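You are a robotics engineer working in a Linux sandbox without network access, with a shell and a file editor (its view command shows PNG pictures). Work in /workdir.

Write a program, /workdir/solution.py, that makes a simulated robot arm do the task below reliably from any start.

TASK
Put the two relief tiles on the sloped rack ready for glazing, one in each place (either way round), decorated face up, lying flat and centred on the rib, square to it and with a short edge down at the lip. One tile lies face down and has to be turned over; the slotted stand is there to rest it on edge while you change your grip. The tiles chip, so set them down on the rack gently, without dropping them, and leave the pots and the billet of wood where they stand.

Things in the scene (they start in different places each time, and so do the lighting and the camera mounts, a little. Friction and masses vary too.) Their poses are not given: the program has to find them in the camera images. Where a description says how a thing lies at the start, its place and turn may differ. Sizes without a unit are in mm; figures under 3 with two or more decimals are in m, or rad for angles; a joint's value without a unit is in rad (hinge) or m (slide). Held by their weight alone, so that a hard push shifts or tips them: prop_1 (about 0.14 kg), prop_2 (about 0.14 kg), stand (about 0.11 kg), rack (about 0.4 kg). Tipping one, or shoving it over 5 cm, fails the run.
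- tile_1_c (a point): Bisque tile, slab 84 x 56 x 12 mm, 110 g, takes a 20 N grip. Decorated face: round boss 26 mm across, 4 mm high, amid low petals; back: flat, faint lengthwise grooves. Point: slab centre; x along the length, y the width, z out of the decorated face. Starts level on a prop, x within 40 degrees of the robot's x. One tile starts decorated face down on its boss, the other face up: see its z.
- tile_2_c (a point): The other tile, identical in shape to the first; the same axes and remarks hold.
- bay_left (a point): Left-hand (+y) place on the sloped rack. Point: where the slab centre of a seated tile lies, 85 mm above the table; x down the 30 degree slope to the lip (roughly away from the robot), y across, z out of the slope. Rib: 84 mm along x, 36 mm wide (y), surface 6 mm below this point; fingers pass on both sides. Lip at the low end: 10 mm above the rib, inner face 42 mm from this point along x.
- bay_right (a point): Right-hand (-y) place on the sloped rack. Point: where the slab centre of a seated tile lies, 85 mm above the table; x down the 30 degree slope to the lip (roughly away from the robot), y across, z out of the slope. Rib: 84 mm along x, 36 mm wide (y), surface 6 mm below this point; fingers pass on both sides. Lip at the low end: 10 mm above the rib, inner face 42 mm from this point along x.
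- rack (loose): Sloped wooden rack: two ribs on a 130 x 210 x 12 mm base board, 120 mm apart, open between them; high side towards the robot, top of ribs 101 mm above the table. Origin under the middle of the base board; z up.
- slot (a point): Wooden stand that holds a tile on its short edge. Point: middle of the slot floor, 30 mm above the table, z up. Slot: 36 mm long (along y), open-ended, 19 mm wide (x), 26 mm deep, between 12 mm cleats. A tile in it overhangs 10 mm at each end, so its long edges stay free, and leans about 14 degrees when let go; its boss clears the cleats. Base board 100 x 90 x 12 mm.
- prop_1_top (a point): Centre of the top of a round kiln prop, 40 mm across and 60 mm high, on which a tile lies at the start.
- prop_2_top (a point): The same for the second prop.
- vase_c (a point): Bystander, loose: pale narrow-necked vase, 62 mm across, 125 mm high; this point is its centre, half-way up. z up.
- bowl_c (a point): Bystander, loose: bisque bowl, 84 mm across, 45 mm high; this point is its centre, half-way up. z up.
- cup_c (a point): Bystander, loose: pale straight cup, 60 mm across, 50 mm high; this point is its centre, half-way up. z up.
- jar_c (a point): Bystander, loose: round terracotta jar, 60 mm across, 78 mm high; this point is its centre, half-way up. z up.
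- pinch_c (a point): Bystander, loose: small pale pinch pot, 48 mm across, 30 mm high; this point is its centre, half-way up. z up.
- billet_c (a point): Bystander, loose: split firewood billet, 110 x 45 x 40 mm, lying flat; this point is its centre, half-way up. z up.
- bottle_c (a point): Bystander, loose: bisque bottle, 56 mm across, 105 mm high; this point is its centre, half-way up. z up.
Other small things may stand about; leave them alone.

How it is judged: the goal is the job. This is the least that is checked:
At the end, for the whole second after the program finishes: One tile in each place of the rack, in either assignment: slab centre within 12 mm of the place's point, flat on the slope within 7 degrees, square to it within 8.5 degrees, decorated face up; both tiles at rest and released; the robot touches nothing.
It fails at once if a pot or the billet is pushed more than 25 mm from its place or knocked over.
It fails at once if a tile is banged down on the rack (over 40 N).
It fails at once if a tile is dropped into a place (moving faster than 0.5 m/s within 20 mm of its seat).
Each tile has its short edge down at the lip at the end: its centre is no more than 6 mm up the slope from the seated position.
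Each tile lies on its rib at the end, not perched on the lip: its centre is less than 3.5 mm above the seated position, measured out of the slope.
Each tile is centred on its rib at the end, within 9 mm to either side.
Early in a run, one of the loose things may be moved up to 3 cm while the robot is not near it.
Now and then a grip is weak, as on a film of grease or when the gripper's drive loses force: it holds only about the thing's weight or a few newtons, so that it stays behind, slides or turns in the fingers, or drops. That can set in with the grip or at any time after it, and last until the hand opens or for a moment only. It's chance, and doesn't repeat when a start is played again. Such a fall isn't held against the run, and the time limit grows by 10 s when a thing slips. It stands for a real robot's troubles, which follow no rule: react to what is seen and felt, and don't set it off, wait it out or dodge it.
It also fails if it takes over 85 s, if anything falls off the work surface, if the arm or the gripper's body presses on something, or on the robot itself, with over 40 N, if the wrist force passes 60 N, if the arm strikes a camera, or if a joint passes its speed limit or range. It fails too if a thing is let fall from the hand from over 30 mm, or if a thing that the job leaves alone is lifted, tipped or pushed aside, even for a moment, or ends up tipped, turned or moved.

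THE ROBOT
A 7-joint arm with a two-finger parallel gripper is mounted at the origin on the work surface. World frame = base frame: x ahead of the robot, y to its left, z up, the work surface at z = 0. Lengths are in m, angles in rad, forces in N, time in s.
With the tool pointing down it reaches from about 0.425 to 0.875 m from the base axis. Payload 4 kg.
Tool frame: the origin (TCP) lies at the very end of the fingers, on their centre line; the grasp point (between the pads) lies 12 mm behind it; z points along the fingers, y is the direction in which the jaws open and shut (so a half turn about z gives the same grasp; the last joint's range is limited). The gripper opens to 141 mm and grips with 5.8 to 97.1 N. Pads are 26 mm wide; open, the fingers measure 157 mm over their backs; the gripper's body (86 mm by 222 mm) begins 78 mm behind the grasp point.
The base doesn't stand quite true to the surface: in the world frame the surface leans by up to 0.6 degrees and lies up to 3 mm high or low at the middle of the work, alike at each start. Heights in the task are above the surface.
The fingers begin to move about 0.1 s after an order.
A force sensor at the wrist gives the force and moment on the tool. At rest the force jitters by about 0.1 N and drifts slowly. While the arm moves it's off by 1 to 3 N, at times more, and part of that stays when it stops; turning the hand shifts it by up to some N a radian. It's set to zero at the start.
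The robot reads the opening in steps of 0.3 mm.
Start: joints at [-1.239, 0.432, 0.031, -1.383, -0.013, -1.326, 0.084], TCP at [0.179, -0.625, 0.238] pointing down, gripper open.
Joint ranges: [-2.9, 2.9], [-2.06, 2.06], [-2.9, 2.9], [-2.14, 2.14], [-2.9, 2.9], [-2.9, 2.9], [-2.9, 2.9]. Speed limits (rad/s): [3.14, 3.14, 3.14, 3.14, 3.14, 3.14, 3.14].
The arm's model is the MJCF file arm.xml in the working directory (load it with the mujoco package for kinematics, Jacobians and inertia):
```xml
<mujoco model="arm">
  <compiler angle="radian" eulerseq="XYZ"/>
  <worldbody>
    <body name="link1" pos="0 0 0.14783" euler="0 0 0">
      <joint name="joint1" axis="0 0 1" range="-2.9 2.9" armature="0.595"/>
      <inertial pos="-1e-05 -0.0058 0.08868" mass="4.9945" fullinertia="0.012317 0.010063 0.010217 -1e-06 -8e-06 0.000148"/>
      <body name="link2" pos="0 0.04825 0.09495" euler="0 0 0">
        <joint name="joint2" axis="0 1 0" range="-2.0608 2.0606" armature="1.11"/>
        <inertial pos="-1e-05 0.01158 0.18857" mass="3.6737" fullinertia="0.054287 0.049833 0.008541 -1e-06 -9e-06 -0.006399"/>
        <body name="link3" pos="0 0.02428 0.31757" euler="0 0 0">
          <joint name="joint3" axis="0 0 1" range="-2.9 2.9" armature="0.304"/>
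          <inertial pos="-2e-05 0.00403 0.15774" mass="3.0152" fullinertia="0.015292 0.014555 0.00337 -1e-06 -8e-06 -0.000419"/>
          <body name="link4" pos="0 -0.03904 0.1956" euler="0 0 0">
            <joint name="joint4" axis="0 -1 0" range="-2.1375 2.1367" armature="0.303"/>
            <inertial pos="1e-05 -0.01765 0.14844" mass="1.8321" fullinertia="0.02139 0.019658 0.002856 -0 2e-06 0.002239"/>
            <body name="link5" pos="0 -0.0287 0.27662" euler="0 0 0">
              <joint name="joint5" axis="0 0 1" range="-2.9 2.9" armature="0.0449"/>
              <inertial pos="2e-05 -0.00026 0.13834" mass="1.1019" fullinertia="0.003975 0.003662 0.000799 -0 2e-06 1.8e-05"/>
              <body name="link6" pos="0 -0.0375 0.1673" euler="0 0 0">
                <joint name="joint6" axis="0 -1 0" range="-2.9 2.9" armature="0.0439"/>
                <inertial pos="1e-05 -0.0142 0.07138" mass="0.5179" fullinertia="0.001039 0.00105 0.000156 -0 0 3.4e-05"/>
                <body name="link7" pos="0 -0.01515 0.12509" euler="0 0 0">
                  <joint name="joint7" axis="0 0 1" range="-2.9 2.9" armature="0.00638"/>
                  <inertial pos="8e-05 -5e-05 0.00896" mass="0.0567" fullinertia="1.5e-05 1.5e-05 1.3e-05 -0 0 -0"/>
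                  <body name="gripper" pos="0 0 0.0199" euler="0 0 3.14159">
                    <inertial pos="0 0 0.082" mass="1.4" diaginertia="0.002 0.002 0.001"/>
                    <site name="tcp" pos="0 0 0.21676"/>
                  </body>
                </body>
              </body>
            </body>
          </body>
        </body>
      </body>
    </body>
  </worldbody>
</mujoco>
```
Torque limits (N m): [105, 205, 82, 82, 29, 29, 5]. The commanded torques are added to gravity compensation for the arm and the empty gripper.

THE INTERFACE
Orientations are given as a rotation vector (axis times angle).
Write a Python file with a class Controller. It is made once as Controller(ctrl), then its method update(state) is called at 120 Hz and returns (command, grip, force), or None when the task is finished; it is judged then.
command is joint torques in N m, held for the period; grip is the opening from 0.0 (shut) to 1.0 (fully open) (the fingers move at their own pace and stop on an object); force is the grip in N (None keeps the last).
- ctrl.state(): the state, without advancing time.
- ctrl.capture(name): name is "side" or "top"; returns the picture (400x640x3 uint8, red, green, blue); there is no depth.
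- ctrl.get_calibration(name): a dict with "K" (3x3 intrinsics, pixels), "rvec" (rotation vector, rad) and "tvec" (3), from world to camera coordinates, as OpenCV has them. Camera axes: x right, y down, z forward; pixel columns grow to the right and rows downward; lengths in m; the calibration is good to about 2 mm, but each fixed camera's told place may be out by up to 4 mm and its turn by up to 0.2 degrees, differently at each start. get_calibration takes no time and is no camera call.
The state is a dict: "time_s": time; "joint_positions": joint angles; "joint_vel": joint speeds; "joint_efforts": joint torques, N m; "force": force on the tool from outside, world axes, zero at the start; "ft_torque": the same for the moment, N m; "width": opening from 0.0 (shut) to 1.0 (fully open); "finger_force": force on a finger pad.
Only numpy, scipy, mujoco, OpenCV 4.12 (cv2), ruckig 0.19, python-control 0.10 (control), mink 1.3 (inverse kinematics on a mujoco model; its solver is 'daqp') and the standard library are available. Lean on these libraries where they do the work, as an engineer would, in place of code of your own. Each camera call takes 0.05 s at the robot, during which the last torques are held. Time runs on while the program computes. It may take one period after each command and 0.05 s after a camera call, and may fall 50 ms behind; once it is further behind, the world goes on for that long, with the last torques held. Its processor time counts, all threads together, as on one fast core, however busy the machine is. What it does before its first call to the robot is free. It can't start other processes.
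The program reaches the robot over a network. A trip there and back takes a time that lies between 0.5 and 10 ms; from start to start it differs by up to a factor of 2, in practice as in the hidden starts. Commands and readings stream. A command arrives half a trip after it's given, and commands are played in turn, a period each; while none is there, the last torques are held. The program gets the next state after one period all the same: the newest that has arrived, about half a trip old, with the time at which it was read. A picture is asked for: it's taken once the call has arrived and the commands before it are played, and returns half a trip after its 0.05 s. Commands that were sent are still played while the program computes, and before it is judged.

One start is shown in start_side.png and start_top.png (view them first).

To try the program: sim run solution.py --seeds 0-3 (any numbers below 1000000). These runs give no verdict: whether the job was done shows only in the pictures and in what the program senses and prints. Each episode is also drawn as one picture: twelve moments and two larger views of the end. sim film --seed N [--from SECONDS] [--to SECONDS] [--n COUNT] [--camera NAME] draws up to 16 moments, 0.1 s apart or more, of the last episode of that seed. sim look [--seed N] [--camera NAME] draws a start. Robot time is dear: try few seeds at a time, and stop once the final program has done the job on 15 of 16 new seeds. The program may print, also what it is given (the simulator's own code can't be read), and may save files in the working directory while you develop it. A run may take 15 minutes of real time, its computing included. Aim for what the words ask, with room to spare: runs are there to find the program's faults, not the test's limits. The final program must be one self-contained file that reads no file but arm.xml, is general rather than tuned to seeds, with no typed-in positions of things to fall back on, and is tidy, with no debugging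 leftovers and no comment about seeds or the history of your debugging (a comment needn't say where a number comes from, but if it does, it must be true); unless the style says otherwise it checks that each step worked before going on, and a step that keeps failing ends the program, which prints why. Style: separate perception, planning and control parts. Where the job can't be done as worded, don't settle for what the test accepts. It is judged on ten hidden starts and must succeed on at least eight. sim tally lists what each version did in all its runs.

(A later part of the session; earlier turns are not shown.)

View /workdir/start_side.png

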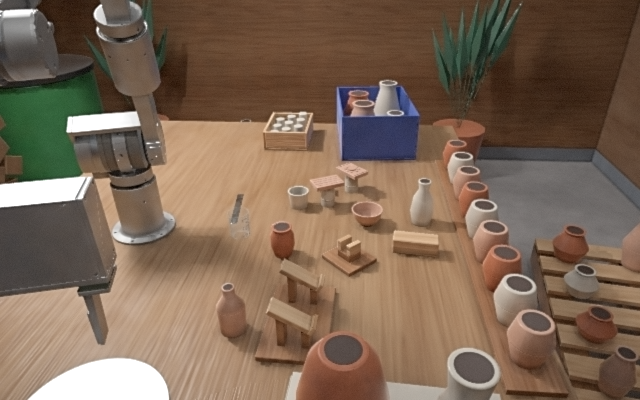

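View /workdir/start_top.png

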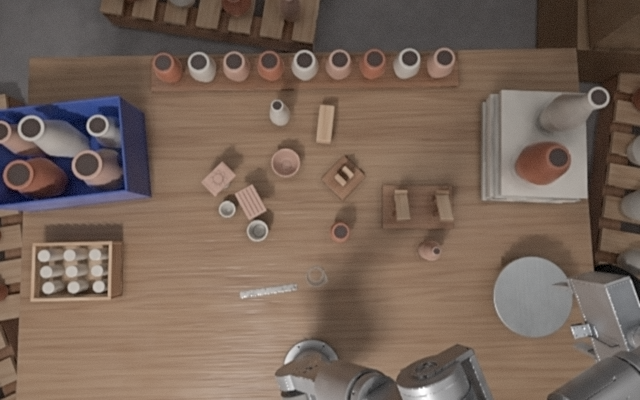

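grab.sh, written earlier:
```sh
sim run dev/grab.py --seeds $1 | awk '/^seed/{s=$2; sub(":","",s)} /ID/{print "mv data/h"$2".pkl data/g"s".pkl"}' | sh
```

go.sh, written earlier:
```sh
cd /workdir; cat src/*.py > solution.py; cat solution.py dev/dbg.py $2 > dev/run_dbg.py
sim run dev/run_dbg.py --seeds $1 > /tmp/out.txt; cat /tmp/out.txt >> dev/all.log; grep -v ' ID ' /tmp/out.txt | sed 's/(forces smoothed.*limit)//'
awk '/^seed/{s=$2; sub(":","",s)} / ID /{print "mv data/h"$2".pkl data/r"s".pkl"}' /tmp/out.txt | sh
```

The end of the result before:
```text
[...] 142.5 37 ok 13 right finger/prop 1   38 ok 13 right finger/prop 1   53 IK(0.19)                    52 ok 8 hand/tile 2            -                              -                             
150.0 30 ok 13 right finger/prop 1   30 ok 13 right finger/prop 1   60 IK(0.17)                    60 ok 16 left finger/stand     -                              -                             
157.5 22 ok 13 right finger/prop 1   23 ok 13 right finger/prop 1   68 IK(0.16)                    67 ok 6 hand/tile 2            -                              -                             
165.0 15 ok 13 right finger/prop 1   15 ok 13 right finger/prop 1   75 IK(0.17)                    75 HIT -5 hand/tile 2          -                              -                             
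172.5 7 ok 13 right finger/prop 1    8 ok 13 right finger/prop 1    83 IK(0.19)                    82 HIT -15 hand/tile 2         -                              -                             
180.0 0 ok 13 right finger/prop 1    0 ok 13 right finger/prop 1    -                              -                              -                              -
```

```bash
cd /workdir; sh dev/grab.sh 108-147; cat > dev/d6.py <<'E'
from common import *
import re
S=sorted(int(re.findall(r'\d+',f)[0]) for f in glob.glob('data/g*.pkl'))[int(sys.argv[1])::4]
for s in S:
    vs=load(s);sc=Scene.__new__(Scene);sc.poses={};sc.scores={};sc.seen={};sc.find_furniture(vs);o=f'{s:3d} {len(sc.poses)}'
    for name, yaws in (("rack", np.arange(-45, 46, 3) * DEG), ("stand", HALF_TURN)):
        fs=[fit(SHAPES[name],p,vs,sc.boxes()) for p in search(SHAPES[name],vs[0],0,yaws,count=15)]
        i=int(np.argmax([f.score*f.seen for f in fs]));b=fs[i];sc.poses[name]=b.pose
        r=max((f for f in fs if distance(f.pose,b.pose)>.01),key=lambda f:f.score*f.seen)
        o+=f'  {name} #{i} {b.score:.2f} {b.seen:.2f} {b.pose[:2,3]} {yaw(b.pose):4.0f} | {r.score:.2f} {r.seen:.2f} {distance(r.pose,b.pose):.2f}'
    print(o)
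E
export OMP_NUM_THREADS=1; for i in 0 1 2 3; do python dev/d6.py $i > /tmp/o$i & done; wait; cat /tmp/o? | sort -n
```

```text
  0 2  rack #0 0.63 0.94 [ 0.459 -0.278]    5 | 0.31 0.89 0.04  stand #0 0.58 1.00 [0.48  0.002]  -10 | 0.26 1.00 0.03
  1 2  rack #0 0.64 0.95 [ 0.476 -0.234]   -0 | 0.32 0.93 0.04  stand #0 0.57 1.00 [ 0.571 -0.023]  -14 | 0.29 1.00 0.03
  2 2  rack #0 0.66 0.92 [ 0.59  -0.278]   11 | 0.31 1.00 0.12  stand #0 0.58 1.00 [0.553 0.077]    0 | 0.33 1.00 0.03
  3 2  rack #0 0.60 0.98 [ 0.479 -0.228]   -5 | 0.25 1.00 0.12  stand #0 0.54 1.00 [0.621 0.031]   19 | 0.32 1.00 0.01
  4 2  rack #0 0.59 0.98 [ 0.462 -0.227]    5 | 0.26 0.95 0.03  stand #0 0.51 1.00 [0.436 0.058]  -25 | 0.26 1.00 0.03
  5 2  rack #0 0.58 0.89 [ 0.566 -0.311]   10 | 0.30 0.96 0.08  stand #0 0.53 0.98 [ 0.534 -0.082]    7 | 0.29 0.99 0.03
  6 2  rack #0 0.60 0.92 [ 0.487 -0.29 ]   -8 | 0.23 0.94 0.04  stand #0 0.63 1.00 [0.528 0.021]   29 | 0.26 1.00 0.03
  7 2  rack #0 0.59 0.80 [ 0.503 -0.373]    3 | 0.24 0.94 0.12  stand #0 0.42 1.00 [ 0.461 -0.007]   -2 | 0.24 1.00 0.02
  8 2  rack #0 0.56 0.85 [ 0.524 -0.32 ]   -3 | 0.28 0.90 0.04  stand #0 0.52 1.00 [0.498 0.036]   12 | 0.24 1.00 0.03
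  9 2  rack #0 0.52 0.83 [ 0.467 -0.384]   14 | 0.23 0.96 0.12  stand #0 0.39 1.00 [ 0.546 -0.105]  -29 | 0.23 1.00 0.43
 10 2  rack #0 0.54 0.87 [ 0.545 -0.292]   -5 | 0.27 1.00 0.12  stand #0 0.51 0.95 [ 0.592 -0.11 ]  -15 | 0.23 1.00 0.34
 11 2  rack #0 0.54 0.80 [ 0.487 -0.355]    2 | 0.23 0.85 0.04  stand #0 0.41 1.00 [ 0.422 -0.072]   10 | 0.19 1.00 0.03
 12 2  rack #0 0.62 0.95 [ 0.583 -0.247]   12 | 0.29 1.00 0.04  stand #0 0.48 1.00 [0.425 0.12 ]   13 | 0.28 1.00 0.35
 13 2  rack #0 0.58 0.90 [ 0.598 -0.314]   14 | 0.30 0.85 0.04  stand #0 0.47 1.00 [0.424 0.087]   26 | 0.75 0.35 0.45
 14 2  rack #0 0.57 0.92 [ 0.551 -0.236]    1 | 0.27 0.89 0.03  stand #0 0.52 1.00 [0.422 0.034]   40 | 0.17 1.00 0.24
 15 2  rack #0 0.62 0.93 [ 0.486 -0.249]   -1 | 0.27 0.97 0.04  stand #0 0.48 0.96 [ 0.434 -0.01 ]  -12 | 0.20 1.00 0.21
 16 2  rack #0 0.63 1.00 [ 0.464 -0.204]    2 | 0.31 1.00 0.04  stand #0 0.55 1.00 [0.573 0.141]  -16 | 0.29 1.00 0.03
 17 2  rack #0 0.55 0.83 [ 0.526 -0.311]    2 | 0.33 0.72 0.04  stand #0 0.41 0.97 [ 0.454 -0.072]  -39 | 0.24 1.00 0.21
 18 2  rack #0 0.58 0.89 [ 0.596 -0.304]    8 | 0.27 1.00 0.12  stand #0 0.49 1.00 [0.512 0.091]   -4 | 0.24 1.00 0.03
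 19 2  rack #0 0.59 0.93 [ 0.493 -0.263]    8 | 0.29 1.00 0.41  stand #0 0.55 1.00 [0.508 0.013]   15 | 0.21 1.00 0.03
 20 2  rack #0 0.56 0.80 [ 0.483 -0.373]    2 | 0.23 0.94 0.12  stand #0 0.48 1.00 [0.617 0.014]  -12 | 0.24 1.00 0.02
 21 2  rack #0 0.56 0.89 [ 0.44  -0.374]   -2 | 0.29 0.73 0.12  stand #0 0.30 1.00 [ 0.445 -0.076]   13 | 0.26 1.00 0.03
 22 2  rack #0 0.63 0.90 [ 0.538 -0.268]  -12 | 0.34 0.76 0.12  stand #0 0.49 0.93 [ 0.485 -0.065]    5 | 0.22 0.97 0.03
 23 2  rack #0 0.57 0.92 [ 0.484 -0.258]    2 | 0.24 1.00 0.29  stand #0 0.44 1.00 [0.402 0.134]   12 | 0.17 1.00 0.03
 24 2  rack #0 0.65 1.00 [ 0.498 -0.189]    6 | 0.31 0.94 0.04  stand #0 0.56 1.00 [0.507 0.079]    9 | 0.23 0.97 0.03
 25 2  rack #0 0.54 0.92 [ 0.501 -0.278]    6 | 0.33 0.87 0.04  stand #0 0.34 1.00 [ 0.424 -0.021]   -7 | 0.18 1.00 0.01
 26 2  rack #0 0.58 1.00 [ 0.582 -0.217]    7 | 0.29 0.94 0.04  stand #0 0.50 0.94 [0.575 0.01 ]    5 | 0.29 0.98 0.03
 27 2  rack #0 0.60 0.93 [ 0.582 -0.222]  -13 | 0.25 0.89 0.04  stand #0 0.46 1.00 [0.425 0.027]   -4 | 0.30 1.00 0.02
 28 2  rack #0 0.67 0.96 [ 0.419 -0.277]   -8 | 0.28 0.98 0.04  stand #0 0.54 1.00 [ 0.568 -0.099]  -21 | 0.27 1.00 0.02
 29 2  rack #0 0.69 0.81 [ 0.496 -0.364]    0 | 0.33 0.95 0.12  stand #0 0.60 1.00 [ 0.474 -0.038]  -15 | 0.14 1.00 0.16
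 30 2  rack #0 0.54 0.77 [ 0.571 -0.347]  -13 | 0.30 0.86 0.04  stand #0 0.57 1.00 [0.463 0.058]    3 | 0.28 1.00 0.03
 31 2  rack #0 0.51 1.00 [ 0.558 -0.148]    4 | 0.21 1.00 0.32  stand #0 0.42 1.00 [0.442 0.09 ]  -18 | 0.21 1.00 0.23
 32 2  rack #0 0.60 0.82 [ 0.471 -0.367]  -14 | 0.28 0.72 0.12  stand #0 0.56 1.00 [0.559 0.091]    0 | 0.26 1.00 0.03
 33 2  rack #0 0.57 0.92 [ 0.473 -0.303]   13 | 0.30 0.78 0.12  stand #0 0.52 1.00 [ 0.505 -0.07 ]   -4 | 0.25 1.00 0.03
 34 2  rack #0 0.60 0.86 [ 0.504 -0.325]    5 | 0.34 0.81 0.04  stand #0 0.59 1.00 [ 0.626 -0.022]  -21 | 0.27 1.00 0.02
 35 2  rack #0 0.64 0.93 [ 0.423 -0.328]   -3 | 0.27 0.95 0.04  stand #0 0.53 1.00 [ 0.448 -0.068]  -12 | 0.24 1.00 0.03
 36 2  rack #0 0.61 0.75 [ 0.557 -0.353]  -14 | 0.28 0.70 0.04  stand #0 0.55 1.00 [ 0.563 -0.   ]  -28 | 0.25 1.00 0.03
 37 2  rack #0 0.58 0.96 [ 0.638 -0.255]   -3 | 0.26 0.95 0.04  stand #0 0.44 1.00 [ 0.449 -0.048]  -20 | 0.17 1.00 0.03
 38 2  rack #0 0.63 0.97 [ 0.53 -0.22]    3 | 0.25 1.00 0.04  stand #0 0.53 0.93 [ 0.474 -0.024]  -38 | 0.25 0.96 0.03
 39 2  rack #0 0.55 0.94 [ 0.602 -0.232]   -5 | 0.28 1.00 0.04  stand #0 0.53 1.00 [0.528 0.041]   14 | 0.20 1.00 0.22
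100 2  rack #0 0.53 0.72 [ 0.551 -0.366]   -2 | 0.23 0.92 0.12  stand #0 0.48 1.00 [0.53  0.124]   15 | 0.25 1.00 0.03
101 2  rack #0 0.61 0.95 [ 0.643 -0.293]  -13 | 0.30 1.00 0.12  stand #0 0.61 1.00 [ 0.544 -0.024]   24 | 0.28 1.00 0.03
102 2  rack #0 0.56 1.00 [ 0.655 -0.168]    3 | 0.28 1.00 0.04  stand #0 0.35 1.00 [0.482 0.057]  -15 | 0.37 0.67 0.33
103 2  rack #0 0.57 0.93 [ 0.483 -0.291]   10 | 0.23 1.00 0.12  stand #0 0.56 1.00 [0.511 0.097]   37 | 0.23 1.00 0.03
104 2  rack #0 0.61 1.00 [ 0.552 -0.209]    6 | 0.31 0.92 0.04  stand #0 0.50 0.96 [ 0.474 -0.007]   11 | 0.22 0.93 0.03
105 2  rack #0 0.61 0.87 [ 0.464 -0.327]    9 | 0.27 0.93 0.04  stand #0 0.49 1.00 [ 0.565 -0.022]  -12 | 0.20 1.00 0.03
106 2  rack #0 0.58 0.90 [ 0.482 -0.31 ]   -1 | 0.35 0.82 0.04  stand #0 0.50 1.00 [0.423 0.045]   24 | 0.21 1.00 0.03
107 2  rack #0 0.63 0.76 [ 0.567 -0.383]    1 | 0.28 0.93 0.12  stand #0 0.61 1.00 [0.611 0.054]  -30 | 0.28 1.00 0.02
108 2  rack #0 0.53 0.92 [ 0.488 -0.284]  -11 | 0.22 1.00 0.12  stand #0 0.49 1.00 [ 0.457 -0.022]   24 | 0.28 1.00 0.02
109 2  rack #0 0.54 1.00 [ 0.478 -0.199]    4 | 0.21 0.90 0.12  stand #0 0.54 1.00 [0.557 0.124]  -13 | 0.25 1.00 0.02
110 2  rack #0 0.60 1.00 [ 0.572 -0.16 ]   -1 | 0.25 1.00 0.12  stand #0 0.42 0.97 [0.49 0.03]    8 | 0.26 0.80 0.26
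111 2  rack #0 0.53 0.95 [ 0.596 -0.254]   11 | 0.26 1.00 0.04  stand #0 0.51 1.00 [0.553 0.014]   29 | 0.16 0.88 0.63
112 2  rack #0 0.67 0.94 [ 0.638 -0.28 ]   -8 | 0.27 1.00 0.12  stand #0 0.57 1.00 [0.416 0.07 ]   42 | 0.21 1.00 0.03
113 2  rack #0 0.61 0.92 [ 0.499 -0.287]   14 | 0.32 0.94 0.04  stand #0 0.46 1.00 [0.509 0.081]  -32 | 0.18 1.00 0.03
114 2  rack #0 0.62 0.92 [ 0.575 -0.288]   -2 | 0.31 0.84 0.04  stand #0 0.48 1.00 [ 0.46  -0.046]   25 | 0.26 1.00 0.03
115 2  rack #0 0.59 1.00 [ 0.618 -0.19 ]   11 | 0.26 0.96 0.04  stand #0 0.48 1.00 [0.493 0.131]   24 | 0.17 1.00 0.03
116 2  rack #0 0.62 0.96 [ 0.452 -0.244]   -9 | 0.26 0.94 0.04  stand #0 0.58 0.99 [ 0.503 -0.037]  -24 | 0.23 1.00 0.03
117 2  rack #0 0.58 0.92 [ 0.504 -0.28 ]    6 | 0.37 0.78 0.12  stand #0 0.36 0.98 [ 0.451 -0.027]  -28 | 0.19 0.96 0.03
118 2  rack #0 0.51 0.93 [ 0.59  -0.261]    2 | 0.27 0.91 0.04  stand #0 0.45 1.00 [0.529 0.089]    7 | 0.17 1.00 0.17
119 2  rack #0 0.62 1.00 [ 0.609 -0.169]    4 | 0.27 1.00 0.12  stand #0 0.45 1.00 [ 0.42  -0.012]  -18 | 0.20 1.00 0.33
120 2  rack #0 0.53 0.94 [ 0.606 -0.23 ]   -0 | 0.24 1.00 0.12  stand #0 0.43 1.00 [0.556 0.077]  -26 | 0.22 1.00 0.03
121 2  rack #0 0.60 0.95 [ 0.594 -0.239]    9 | 0.28 0.93 0.04  stand #0 0.52 1.00 [0.444 0.064]    8 | 0.22 1.00 0.03
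122 2  rack #0 0.52 1.00 [ 0.546 -0.205]   -3 | 0.22 1.00 0.04  stand #0 0.46 0.97 [0.536 0.053]  -40 | 0.23 1.00 0.25
123 2  rack #0 0.60 0.85 [ 0.562 -0.292]    2 | 0.23 1.00 0.12  stand #0 0.45 0.98 [ 0.467 -0.057]   -0 | 0.27 1.00 0.02
124 2  rack #0 0.46 0.84 [ 0.537 -0.301]   -3 | 0.26 0.89 0.04  stand #0 0.46 1.00 [ 0.6   -0.024]  -48 | 0.22 1.00 0.03
125 2  rack #0 0.59 0.94 [ 0.592 -0.236]  -13 | 0.31 0.75 0.12  stand #0 0.58 1.00 [0.439 0.1  ]   41 | 0.25 1.00 0.03
126 2  rack #0 0.63 0.70 [ 0.541 -0.36 ]   12 | 0.28 0.91 0.12  stand #0 0.53 1.00 [ 0.47  -0.037]  -19 | 0.23 1.00 0.03
127 2  rack #0 0.58 0.91 [ 0.583 -0.284]    8 | 0.29 0.88 0.04  stand #0 0.51 0.95 [ 0.51  -0.092]  -32 | 0.18 0.98 0.04
128 2  rack #0 0.55 0.95 [ 0.489 -0.237]  -12 | 0.25 1.00 0.04  stand #0 0.52 1.00 [0.436 0.146]   56 | 0.20 1.00 0.24
129 2  rack #0 0.63 0.99 [ 0.494 -0.222]   12 | 0.31 0.93 0.04  stand #0 0.57 0.97 [ 0.519 -0.016]  -16 | 0.25 0.98 0.03
130 2  rack #0 0.63 0.76 [ 0.515 -0.382]    3 | 0.29 0.93 0.12  stand #0 0.57 1.00 [0.519 0.09 ]   20 | 0.25 1.00 0.03
131 2  rack #0 0.57 0.85 [ 0.511 -0.326]    4 | 0.24 1.00 0.12  stand #0 0.55 1.00 [0.567 0.131]   -2 | 0.29 1.00 0.03
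132 2  rack #0 0.51 0.80 [ 0.502 -0.352]   -7 | 0.32 0.79 0.04  stand #0 0.56 1.00 [0.531 0.047]   25 | 0.24 1.00 0.15
133 2  rack #0 0.58 0.97 [ 0.603 -0.234]   -6 | 0.32 0.94 0.04  stand #0 0.50 0.97 [ 0.596 -0.006]   -6 | 0.29 0.97 0.01
134 2  rack #0 0.47 0.92 [ 0.605 -0.309]   -2 | 0.34 0.94 0.02  stand #0 0.54 1.00 [0.52  0.092]  -34 | 0.26 1.00 0.03
135 2  rack #0 0.57 0.99 [ 0.656 -0.217]   -8 | 0.27 0.96 0.04  stand #0 0.42 1.00 [0.559 0.084]  -15 | 0.24 1.00 0.02
136 2  rack #0 0.57 0.96 [ 0.635 -0.229]  -11 | 0.28 0.94 0.04  stand #0 0.56 1.00 [0.612 0.094]   18 | 0.24 1.00 0.03
137 2  rack #0 0.58 0.93 [ 0.564 -0.237]   -1 | 0.32 0.90 0.04  stand #0 0.56 1.00 [0.549 0.064]   48 | 0.22 1.00 0.03
138 2  rack #0 0.64 0.98 [ 0.621 -0.214]  -13 | 0.34 0.84 0.12  stand #0 0.44 1.00 [ 0.503 -0.   ]   -6 | 0.18 1.00 0.04
139 2  rack #0 0.62 0.89 [ 0.603 -0.33 ]   -4 | 0.27 1.00 0.12  stand #0 0.46 1.00 [0.571 0.131]   -1 | 0.27 1.00 0.03
140 2  rack #0 0.56 0.96 [ 0.492 -0.231]   11 | 0.31 0.93 0.04  stand #0 0.39 1.00 [0.405 0.107]  -23 | 0.24 1.00 0.34
141 2  rack #0 0.58 1.00 [ 0.56  -0.213]   -8 | 0.26 1.00 0.12  stand #0 0.48 0.92 [ 0.561 -0.009]   41 | 0.35 0.64 0.27
142 2  rack #0 0.62 0.95 [ 0.47  -0.242]  -13 | 0.27 0.99 0.04  stand #0 0.54 1.00 [0.425 0.109]   -7 | 0.22 1.00 0.03
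143 2  rack #0 0.57 0.84 [ 0.531 -0.302]    7 | 0.28 1.00 0.12  stand #0 0.47 1.00 [ 0.501 -0.041]  -11 | 0.20 1.00 0.03
144 2  rack #0 0.48 1.00 [ 0.539 -0.166]  -12 | 0.21 1.00 0.12  stand #0 0.29 1.00 [0.396 0.155]   17 | 0.17 1.00 0.16
145 2  rack #0 0.61 0.80 [ 0.525 -0.319]  -11 | 0.26 0.95 0.12  stand #0 0.54 1.00 [ 0.573 -0.02 ]    9 | 0.28 1.00 0.02
146 2  rack #0 0.53 0.95 [ 0.509 -0.198]  -13 | 0.27 0.85 0.12  stand #0 0.47 1.00 [0.481 0.087]   -8 | 0.27 1.00 0.02
147 2  rack #0 0.58 0.72 [ 0.567 -0.355]  -12 | 0.30 0.78 0.04  stand #0 0.53 1.00 [ 0.435 -0.043]  -36 | 0.20 1.00 0.03
```

```bash
cd /workdir; PYTHONPATH=dev python - <<'E'
from ed import *
sub(C,'''            guesses = search(SHAPES[name], views[0], 0, yaws)
            self.record(name, best_of(fit(SHAPES[name], pose, views, self.boxes()) for pose in guesses))
''','''            fits = (fit(SHAPES[name], pose, views, self.boxes()) for pose in search(SHAPES[name], views[0], 0, yaws))
            self.record(name, next((f for f in fits if f.seen > 0.55 and f.score > RECOGNISED), NOT_FOUND))
''')
sub(C,'''Fit = namedtuple("Fit", "pose score seen")
''','''Fit = namedtuple("Fit", "pose score seen")
NOT_FOUND = Fit(None, 0, 0)
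''')
sub(C,'fits.get(key, Fit(None, 0, 0))','fits.get(key, NOT_FOUND)')
sub(C,'RECOGNISED = 0.25 ','RECOGNISED = 0.2 ')
sub(C,'found.score > 2 * RECOGNISED','found.score > 2.5 * RECOGNISED')
E
sed -i "s#pics/z1.png',grid(ims,6)#pics/y'+sys.argv[1]+'.png',grid(ims,4)#" dev/d4.py
export OMP_NUM_THREADS=1; for i in 100 112 124 136; do python dev/d4.py $i $((i+12)) > /tmp/p$i & done; wait; cat /tmp/p1?? | sed 's/\[array.*\])\]//'; sh dev/go.sh 106
```

```text
100 0.48     up {0: 11.0, 1: 11.0}     0 27.0 [(-68, 23), (-30, 30)] [ 0.7 -0.5  0.1 -1. ]     1 27.0 [(-68, 23), (-30, 30)] [ 0.7 -0.5  0.1 -1.1]  t 3.5 2.7
101 0.56     up {0: 11.0, 1: 11.0}     0 27.0 [(38, -52), (30, 30)] [ 1.6 -0.2  1.5 -0.2]     1 27.0 [(38, -52), (30, 30)] [ 1.6 -0.2  1.5 -0.5]  t 2.8 2.5
102 0.35      0 28.0 [(30, -60), (15, 45)] [-1.5 -2.7  0.1  1. ]     1 28.0 [(30, -60), (7, 52)] [-1.5 -2.7 -2.7 -2.5]    up {0: 11.0, 1: 11.0}  t 2.9 3.4
103 0.43      0 27.0 [(-68, 22), (-38, 22)] [ 0.4 -1.2 -0.2 -1.2]     1 27.0 [(-68, 22), (-38, 22)] [ 0.4 -1.2 -0.2 -1.2]    up {0: 10.0, 1: 11.0}  t 2.8 2.7
104 0.5      0 38.0 [(-45, -45), (0, 0), (-37, 22)] [-0.   2.8  2.8 -0.1 -0.1 -0.7]     1 29.0 [(-45, -45), (15, 45)] [-0.   2.8 -0.8  1. ]    up {0: 11.0, 1: 11.0}  t 2.9 3.6
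105 0.49      0 27.0 [(-45, -45), (22, 38)] [-2.4  0.2  0.1  1. ]     1 27.0 [(-45, -45), (22, 38)] [-2.4  0.2  0.1  1.4]    up {0: 11.0, 1: 11.0}  t 2.8 3.8
106 0.5      0 38.0 [(-45, -45), (0, 0), (-37, 23)] [ 0.8  2.8  2.7 -0.4 -0.1 -1. ]     1 29.0 [(-45, -45), (8, 53)] [ 0.8  2.8 -0.9  0.8]    up {0: 11.0, 1: 11.0}  t 3.0 3.9
107 0.61      0 26.0 [(-45, 45), (-37, 22)] [ 0.2  0.9  0.5 -0.8]     1 27.0 [(-45, 45), (-22, 37)] [ 0.2  0.9  0.6 -1.4]    up {0: 11.0, 1: 12.0}  t 3.0 2.2
108 0.49     up {0: 11.0, 1: 11.0}     0 38.0 [(-45, -45), (0, 0), (-38, 23)] [ 0.5  2.8  2.7 -0.4 -0.2 -0.7]     1 37.0 [(-45, -45), (0, 0), (-38, 23)] [ 0.5  2.8  2.7 -0.4 -0.2 -0.7]  t 2.9 4.1
109 0.51      0 28.0 [(37, -52), (38, 23)] [-0.2  0.4 -0.3  1.8]     1 26.0 [(37, -52), (30, 30)] [-0.2  0.4  0.4  1.6]    up {0: 12.0, 1: 12.0}  t 2.8 3.7
110 0.42      0 38.0 [(37, -52), (-7, 8), (-37, 22)] [ 0.   0.  -0.   2.8  2.8  2.8]     1 28.0 [(37, -52), (15, 45)] [ 0.   0.  -0.6  1.2]    up {0: 11.0, 1: 11.0}  t 2.9 4.3
111 0.51     up {0: 11.0, 1: 11.0}     0 26.0 [(-60, 30), (-30, 30)] [ 0.7 -1.5 -0.3 -1.1]     1 26.0 [(-60, 30), (-30, 30)] [ 0.7 -1.5 -0.3 -1.2]  t 2.8 1.8
112 0.57     up {0: 11.0, 1: 11.0}     0 30.0 [(30, -60), (8, 53)] [ 0.1 -0.2 -1.2  1. ]     1 30.0 [(30, -60), (8, 53)] [ 0.1 -0.2 -1.2  0.6]  t 3.2 3.7
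113 0.46      0 27.0 [(38, -52), (23, 37)] [0.1 0.5 0.8 1.1]     1 27.0 [(38, -52), (15, 45)] [0.1 0.5 1.  1.1]    up {0: 11.0, 1: 11.0}  t 2.9 3.5
114 0.42      0 29.0 [(-45, -45), (15, 45)] [ 0.8  2.8 -1.2  1.1]     1 28.0 [(-45, -45), (15, 45)] [ 0.8  2.8  2.  -1.9]    up {0: 11.0, 1: 11.0}  t 2.8 3.9
115 0.48      0 27.0 [(-68, 22), (-30, 30)] [ 0.7 -1.1 -0.  -0.9]     1 27.0 [(-68, 22), (-30, 30)] [ 0.7 -1.1 -0.  -1.1]    up {0: 11.0, 1: 11.0}  t 3.0 2.5
116 0.57      0 39.0 [(38, -53), (-8, 7), (-45, 15)] [ 0.8  0.3  0.4 -2.7  0.3 -0.6]     1 38.0 [(38, -53), (-8, 7), (-38, 23)] [ 0.8  0.3  0.4 -2.7  0.3 -1. ]    up {0: 11.0, 1: 11.0}  t 2.7 4.3
117 0.36      0 38.0 [(37, -52), (0, 0), (-37, 22)] [ 1.   0.3  0.5 -2.7  0.3 -1. ]     1 28.0 [(37, -52), (8, 52)] [1.  0.3 0.2 0.8]    up {0: 11.0, 1: 11.0}  t 2.8 3.9
118 0.45     up {0: 11.0, 1: 11.0}     0 28.0 [(37, -53), (22, 38)] [-0.5  0.1 -0.5  1.6]     1 28.0 [(37, -53), (15, 45)] [-0.5  0.1  0.   1.3]  t 2.9 2.7
119 0.45      0 39.0 [(30, -60), (-7, 8), (-30, 30)] [-0.3  0.2  0.3  2.7  0.2 -0.7]     1 29.0 [(30, -60), (8, 53)] [-0.3  0.2 -0.3  0.8]    up {0: 11.0, 1: 11.0}  t 2.7 4.7
120 0.43      0 26.0 [(-53, 37), (-30, 30)] [ 0.2  0.2  0.5 -0.6]     1 26.0 [(-53, 37), (-38, 22)] [ 0.2  0.2  0.5 -0.6]    up {0: 11.0, 1: 11.0}  t 2.9 2.6
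121 0.5     up {0: 11.0, 1: 11.0}     0 34.0 [(45, -45), (15, 45)] [-0.9 -2.8 -1.1  1. ]     1 29.0 [(45, -45), (7, 53)] [-0.9 -2.8 -0.3  0.9]  t 2.8 3.9
122 0.46     up {0: 11.0, 1: 12.0}     0 26.0 [(-45, 45), (-37, 22)] [-0.1  0.6  0.6 -0.5]     1 26.0 [(-45, -45), (23, 37)] [-0.1 -2.6 -1.9 -1.7]  t 2.8 3.5
123 0.45      0 30.0 [(-45, -45), (15, 45)] [ 0.1  2.8 -0.8  1. ]     1 28.0 [(-45, -45), (8, 53)] [ 0.1  2.8 -0.3  0.8]    up {0: 11.0, 1: 11.0}  t 2.8 3.4
124 0.25     up {0: 11.0, 1: 11.0}     0 inf [] []     1 inf [] []  t 3.1 6.6
125 0.52     up {0: 11.0, 1: 11.0}     0 37.0 [(-45, -45), (0, 0), (-30, 30)] [ 0.5  2.8  2.7 -0.5 -0.2 -0.2]     1 29.0 [(-45, -45), (15, 45)] [ 0.5  2.8  1.8 -2.1]  t 3.3 4.8
126 0.53      0 28.0 [(45, -45), (8, 53)] [-0.8 -2.8  0.2  0.8]     1 28.0 [(45, -45), (15, 45)] [-0.8 -2.8 -0.3  1.3]    up {0: 11.0, 1: 11.0}  t 3.0 4.2
127 0.51     up {0: 11.0, 1: 11.0}     0 28.0 [(-53, -37), (15, 45)] [-2.4  0.3  0.4  1. ]     1 28.0 [(-53, -37), (15, 45)] [-2.4  0.3  0.4  1.3]  t 2.9 3.0
128 0.52      0 38.0 [(-45, -45), (8, -7), (-45, 16)] [ 0.3  2.8  2.2 -0.5 -0.3 -0.2]     1 37.0 [(-45, -45), (8, -7), (-37, 23)] [ 0.3  2.8  2.2 -0.5 -0.3 -0.8]    up {0: 11.0, 1: 11.0}  t 2.9 3.9
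129 0.57     up {0: 13.0, 1: 13.0}     0 28.0 [(67, 22), (-45, 15)] [-0.5 -0.3  0.3 -0.8]     1 27.0 [(37, -53), (15, 45)] [-1.2 -2.8  0.2  0.9]  t 2.8 3.4
130 0.57      0 27.0 [(-45, -45), (15, 45)] [ 1.   2.8 -0.4  1. ]     1 28.0 [(-45, -45), (23, 38)] [ 1.   2.8 -0.9  1.6]    up {0: 11.0, 1: 12.0}  t 2.8 2.9
131 0.55      0 31.0 [(-37, -53), (22, 37)] [ 0.2 -2.8 -2.7 -1.8]     1 31.0 [(-37, -53), (22, 37)] [ 0.2 -2.8 -2.7 -1.6]    up {0: 11.0, 1: 11.0}  t 2.8 2.9
132 0.47     up {0: 11.0, 1: 11.0}     0 28.0 [(-45, -45), (30, 30)] [ 0.6  2.8  1.5 -1.2]     1 27.0 [(-45, -45), (15, 45)] [ 0.6  2.8 -0.5  1.1]  t 2.8 3.3
133 0.5      0 27.0 [(-52, 37), (-30, 30)] [ 0.5 -1.3  0.2 -0.4]     1 27.0 [(-52, 37), (-30, 30)] [ 0.5 -1.3  0.2 -0.7]    up {0: 11.0, 1: 11.0}  t 2.8 3.3
134 0.44     up {0: 11.0, 1: 11.0}     0 26.0 [(-52, 37), (-38, 22)] [ 0.6  0.6  0.6 -0.5]     1 26.0 [(-52, 37), (-38, 22)] [ 0.6  0.6  0.6 -0.7]  t 2.8 2.8
135 0.32     up {0: 11.0, 1: 11.0}     0 26.0 [(37, -53), (22, 38)] [0.2 0.4 0.6 2.7]     1 26.0 [(37, -53), (22, 38)] [0.2 0.4 0.6 2.4]  t 2.8 3.5
136 0.56      0 26.0 [(-60, 30), (-22, 38)] [ 0.  -0.6 -0.  -0.5]     1 26.0 [(-60, 30), (-22, 38)] [ 0.  -0.6 -0.  -0.6]    up {0: 11.0, 1: 11.0}  t 3.2 3.7
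137 0.54      0 26.0 [(-52, 37), (-38, 23)] [ 0.5 -2.1 -0.4 -0.5]     1 26.0 [(-52, 37), (-38, 23)] [ 0.5 -2.1 -0.4 -0.7]    up {0: 11.0, 1: 11.0}  t 3.1 2.5
138 0.44     up {0: 11.0, 1: 11.0}     0 28.0 [(37, -53), (15, 45)] [ 0.1  0.2 -0.2  1.2]     1 28.0 [(37, -53), (15, 45)] [ 0.1  0.2 -0.2  1. ]  t 3.1 3.7
139 0.46     up {0: 11.0, 1: 11.0}     0 27.0 [(30, -60), (23, 38)] [-0.   0.4  0.5  2. ]     1 27.0 [(30, -60), (23, 38)] [-0.   0.4  0.5  2. ]  t 2.9 2.5
140 0.39      0 39.0 [(38, -52), (0, 0), (-45, 15)] [-1.1  0.4  0.5 -2.6  0.4 -0.8]     1 29.0 [(38, -52), (8, 53)] [-1.1  0.4  0.2  0.7]    up {0: 11.0, 1: 11.0}  t 2.7 3.9
141 0.48      0 26.0 [(37, -53), (37, 22)] [ 0.1 -0.4  1.2 -0.2]     1 26.0 [(-45, 45), (-30, 30)] [ 0.2 -2.3 -0.4 -0.8]    up {0: 11.0, 1: 11.0}  t 3.0 2.6
142 0.48     up {0: 11.0, 1: 11.0}     0 39.0 [(-45, -45), (-7, 8), (-45, 15)] [ 0.5 -2.8 -2.7  0.1  0.3 -0.3]     1 38.0 [(-45, -45), (-7, 8), (-37, 23)] [ 0.5 -2.8 -2.7  0.1  0.3 -0.8]  t 2.9 4.3
143 0.47     up {0: 11.0, 1: 11.0}     0 28.0 [(38, -52), (15, 45)] [ 1.5  0.2 -0.2  1. ]     1 27.0 [(38, -52), (15, 45)] [ 1.5  0.2 -0.2  1.2]  t 2.9 3.0
144 0.29     up {0: 11.0, 1: 11.0}     0 39.0 [(45, -45), (-7, 8), (-37, 22)] [-0.8 -2.8  0.1  2.4  0.1 -0.1]     1 39.0 [(45, -45), (-7, 8), (-37, 22)] [-0.8 -2.8  0.1  2.4  0.1 -0.4]  t 2.7 3.8
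145 0.54      0 28.0 [(-45, -45), (30, 30)] [-0.1  2.8  2.  -0.9]     1 28.0 [(-45, -45), (23, 37)] [-0.1  2.8 -0.5  1.7]    up {0: 19.0, 1: 19.0}  t 2.9 2.7
146 0.47      0 38.0 [(45, -45), (0, 0), (-37, 23)] [-0.7 -2.8 -2.7  0.4  0.3 -0.5]     1 38.0 [(45, -45), (0, 0), (-37, 23)] [-0.7 -2.8 -2.7  0.4  0.3 -0.6]    up {0: 11.0, 1: 11.0}  t 2.8 3.7
147 0.4     up {0: 12.0, 1: 11.0}     0 32.0 [(-45, -45), (15, 45)] [-2.3  0.4 -0.3  1.1]     1 29.0 [(-45, -45), (8, 52)] [-2.3  0.4  0.3  0.7]  t 2.7 4.1
seed 106: ran (79.18 s, 8.79 s of it while the program computed)
  peaks : {'wrist_N': 5.81, 'joint_speed': 0.75}
  printed:
    5.1  MOVED rack [28.5 -9.6 -0. ]
    5.1 s: rack moved
    5.1 plan tile 2 ('rack', 0) [7, 22] 0.0 0.0
    10.9  held [-0.7 -0.   0.2] [ 0.  0. -0.] 0.45 0.50 0.7
    13.3  held [-1.3  0.   0.6] [-0.  -0.2 -0. ] 0.66 0.37 1.5
    16.4   lower_into_bay [-2.4 -0.1 -0.6] [ 0.1  0.1 -0.2] Fmax 5.7 end 5.5
    18.1  inbay [-3.8 -2.1 -0. ] [0. 0. 1.] 0.54 0.46
    18.1 plan tile 1 ('stand', 1) [45, 45] 0.1 0.1
    22.5 s: the grip on tile 1 is weak
    25.2  held [ 0.7  0.  -0.1] [-0.   0.1 -0. ] 0.66 0.57 0.8
    28.0  held [ 0.8  0.  -1.2] [ 0.   0.5 -0. ] 0.48 0.82 1.8
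    31.1   lower_straight [-1.   0.3 -0.1] [-0. -0.  0.] Fmax 5.3 end 5.0
    32.8  inslot [ 0.   0.3 -0.1] [ 0.1  0.2 -0. ] 0.38 0.93
    32.8 plan tile 1 ('rack', 1) [8, 53] 0.7 0.9
    38.7 s: the grip on tile 1 is weak
    41.5  held [-0.9 -0.   6.3] [-0.  7.  0.] 0.64 0.20 11.5
    41.5 s: tile 1 has shifted in the fingers
    43.5  held [-0.9  0.  -0.6] [-0. -0.  0.] 0.51 0.24 1.1
    46.6   lower_straight [-2.5  0.5 -0.1] [0. 0. 0.] Fmax 6.6 end 6.3
    48.3  inslot [ 0. -0.  3.] [-0.   0.9  0. ] 0.53 0.43
    48.3 plan tile 1 ('rack', 1) [9, 53] 0.9 0.9
    54.1  held [-0.4  0.  -0.4] [-0.  0. -0.] 0.52 0.17 0.6
    58.6  held [ 0.1 -0.  -0.6] [ 0.  -0.3 -0. ] 0.54 0.48 0.8
    61.9   lower_into_bay [ 0.  -0.   0.1] [ 0.  -0.1  0. ] Fmax 3.9 end 3.9
    63.6  inbay [-2.1  1.   0. ] [ 0.  -0.  -0.1] 0.67 0.49
    65.7  inbay [-2.5  0.7 -0. ] [ 0.  -0.   0.1] 0.62 0.88
    65.7  inbay [-5.2  0.3 -0. ] [ 0.  -0.  -1.1] 0.56 1.00
    65.7 s: the last check does not show tile 2 seated
    66.5  LOST [ 511.2 -255.3   88.3] [ 4.9 -0.2  8.7] 0.62 1.00
    68.0  inbay [-3.   0.5 -0. ] [ 0. -0.  0.] 0.62 0.88
    68.0  inbay [-5.1  0.1 -0. ] [ 0.  -0.  -0.9] 0.57 1.00
    68.0 s: the last check does not show tile 2 seated
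    68.8  LOST [ 511.1 -255.3   88.5] [ 4.9 -0.2  8.7] 0.61 1.00
    70.6  inbay [-3.2  0.4 -0. ] [ 0.  -0.   0.2] 0.62 0.88
    70.6  inbay [-5.   0.1 -0. ] [ 0.  -0.  -1.2] 0.57 1.00
    70.6 s: the last check does not show tile 2 seated
    71.4  LOST [ 511.2 -255.3   88.4] [ 4.9 -0.2  8.7] 0.61 1.00
    73.0  inbay [-3.3  0.4 -0. ] [ 0.  -0.   0.2] 0.62 0.88
    73.0  inbay [-5.   0.2 -0. ] [ 0.  -0.  -1.2] 0.57 1.00
    73.0 s: the last check does not show tile 2 seated
    73.8  LOST [ 511.1 -255.2   88.4] [ 4.9 -0.2  8.7] 0.61 1.00
    75.4  inbay [-3.2  0.4 -0. ] [ 0. -0. -0.] 0.61 0.88
    75.4  inbay [-4.9  0.1 -0. ] [ 0.  -0.  -1.2] 0.57 1.00
    75.4 s: the last check does not show tile 2 seated
    76.2  LOST [ 511.  -255.2   88.5] [ 4.9 -0.2  8.7] 0.61 1.00
    77.7  inbay [-3.3  0.4 -0. ] [ 0.  -0.   0.2] 0.61 0.88
    77.7  inbay [-5.   0.2 -0. ] [ 0.  -0.  -1.7] 0.57 1.00
    Giving up: too many steps have failed; the last time, the last check does not show tile 2 seated.
    FINAL tile 1 [-3.3  0.4 -0. ] [ 0.  -0.   0.2] 0.67
    FINAL tile 2 [-5.   0.2 -0. ] [ 0.  -0.  -1.7] 0.61
    shifted {'rack': 31.6, 'prop 1': 1.4, 'prop 2': 1.3} minscore 0.49 table [0.  0.  0.4] [-0.3 -0.1  0. ]
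seed 106 drawn, picture: /workdir/pics/film_125_106.png
1 run
```

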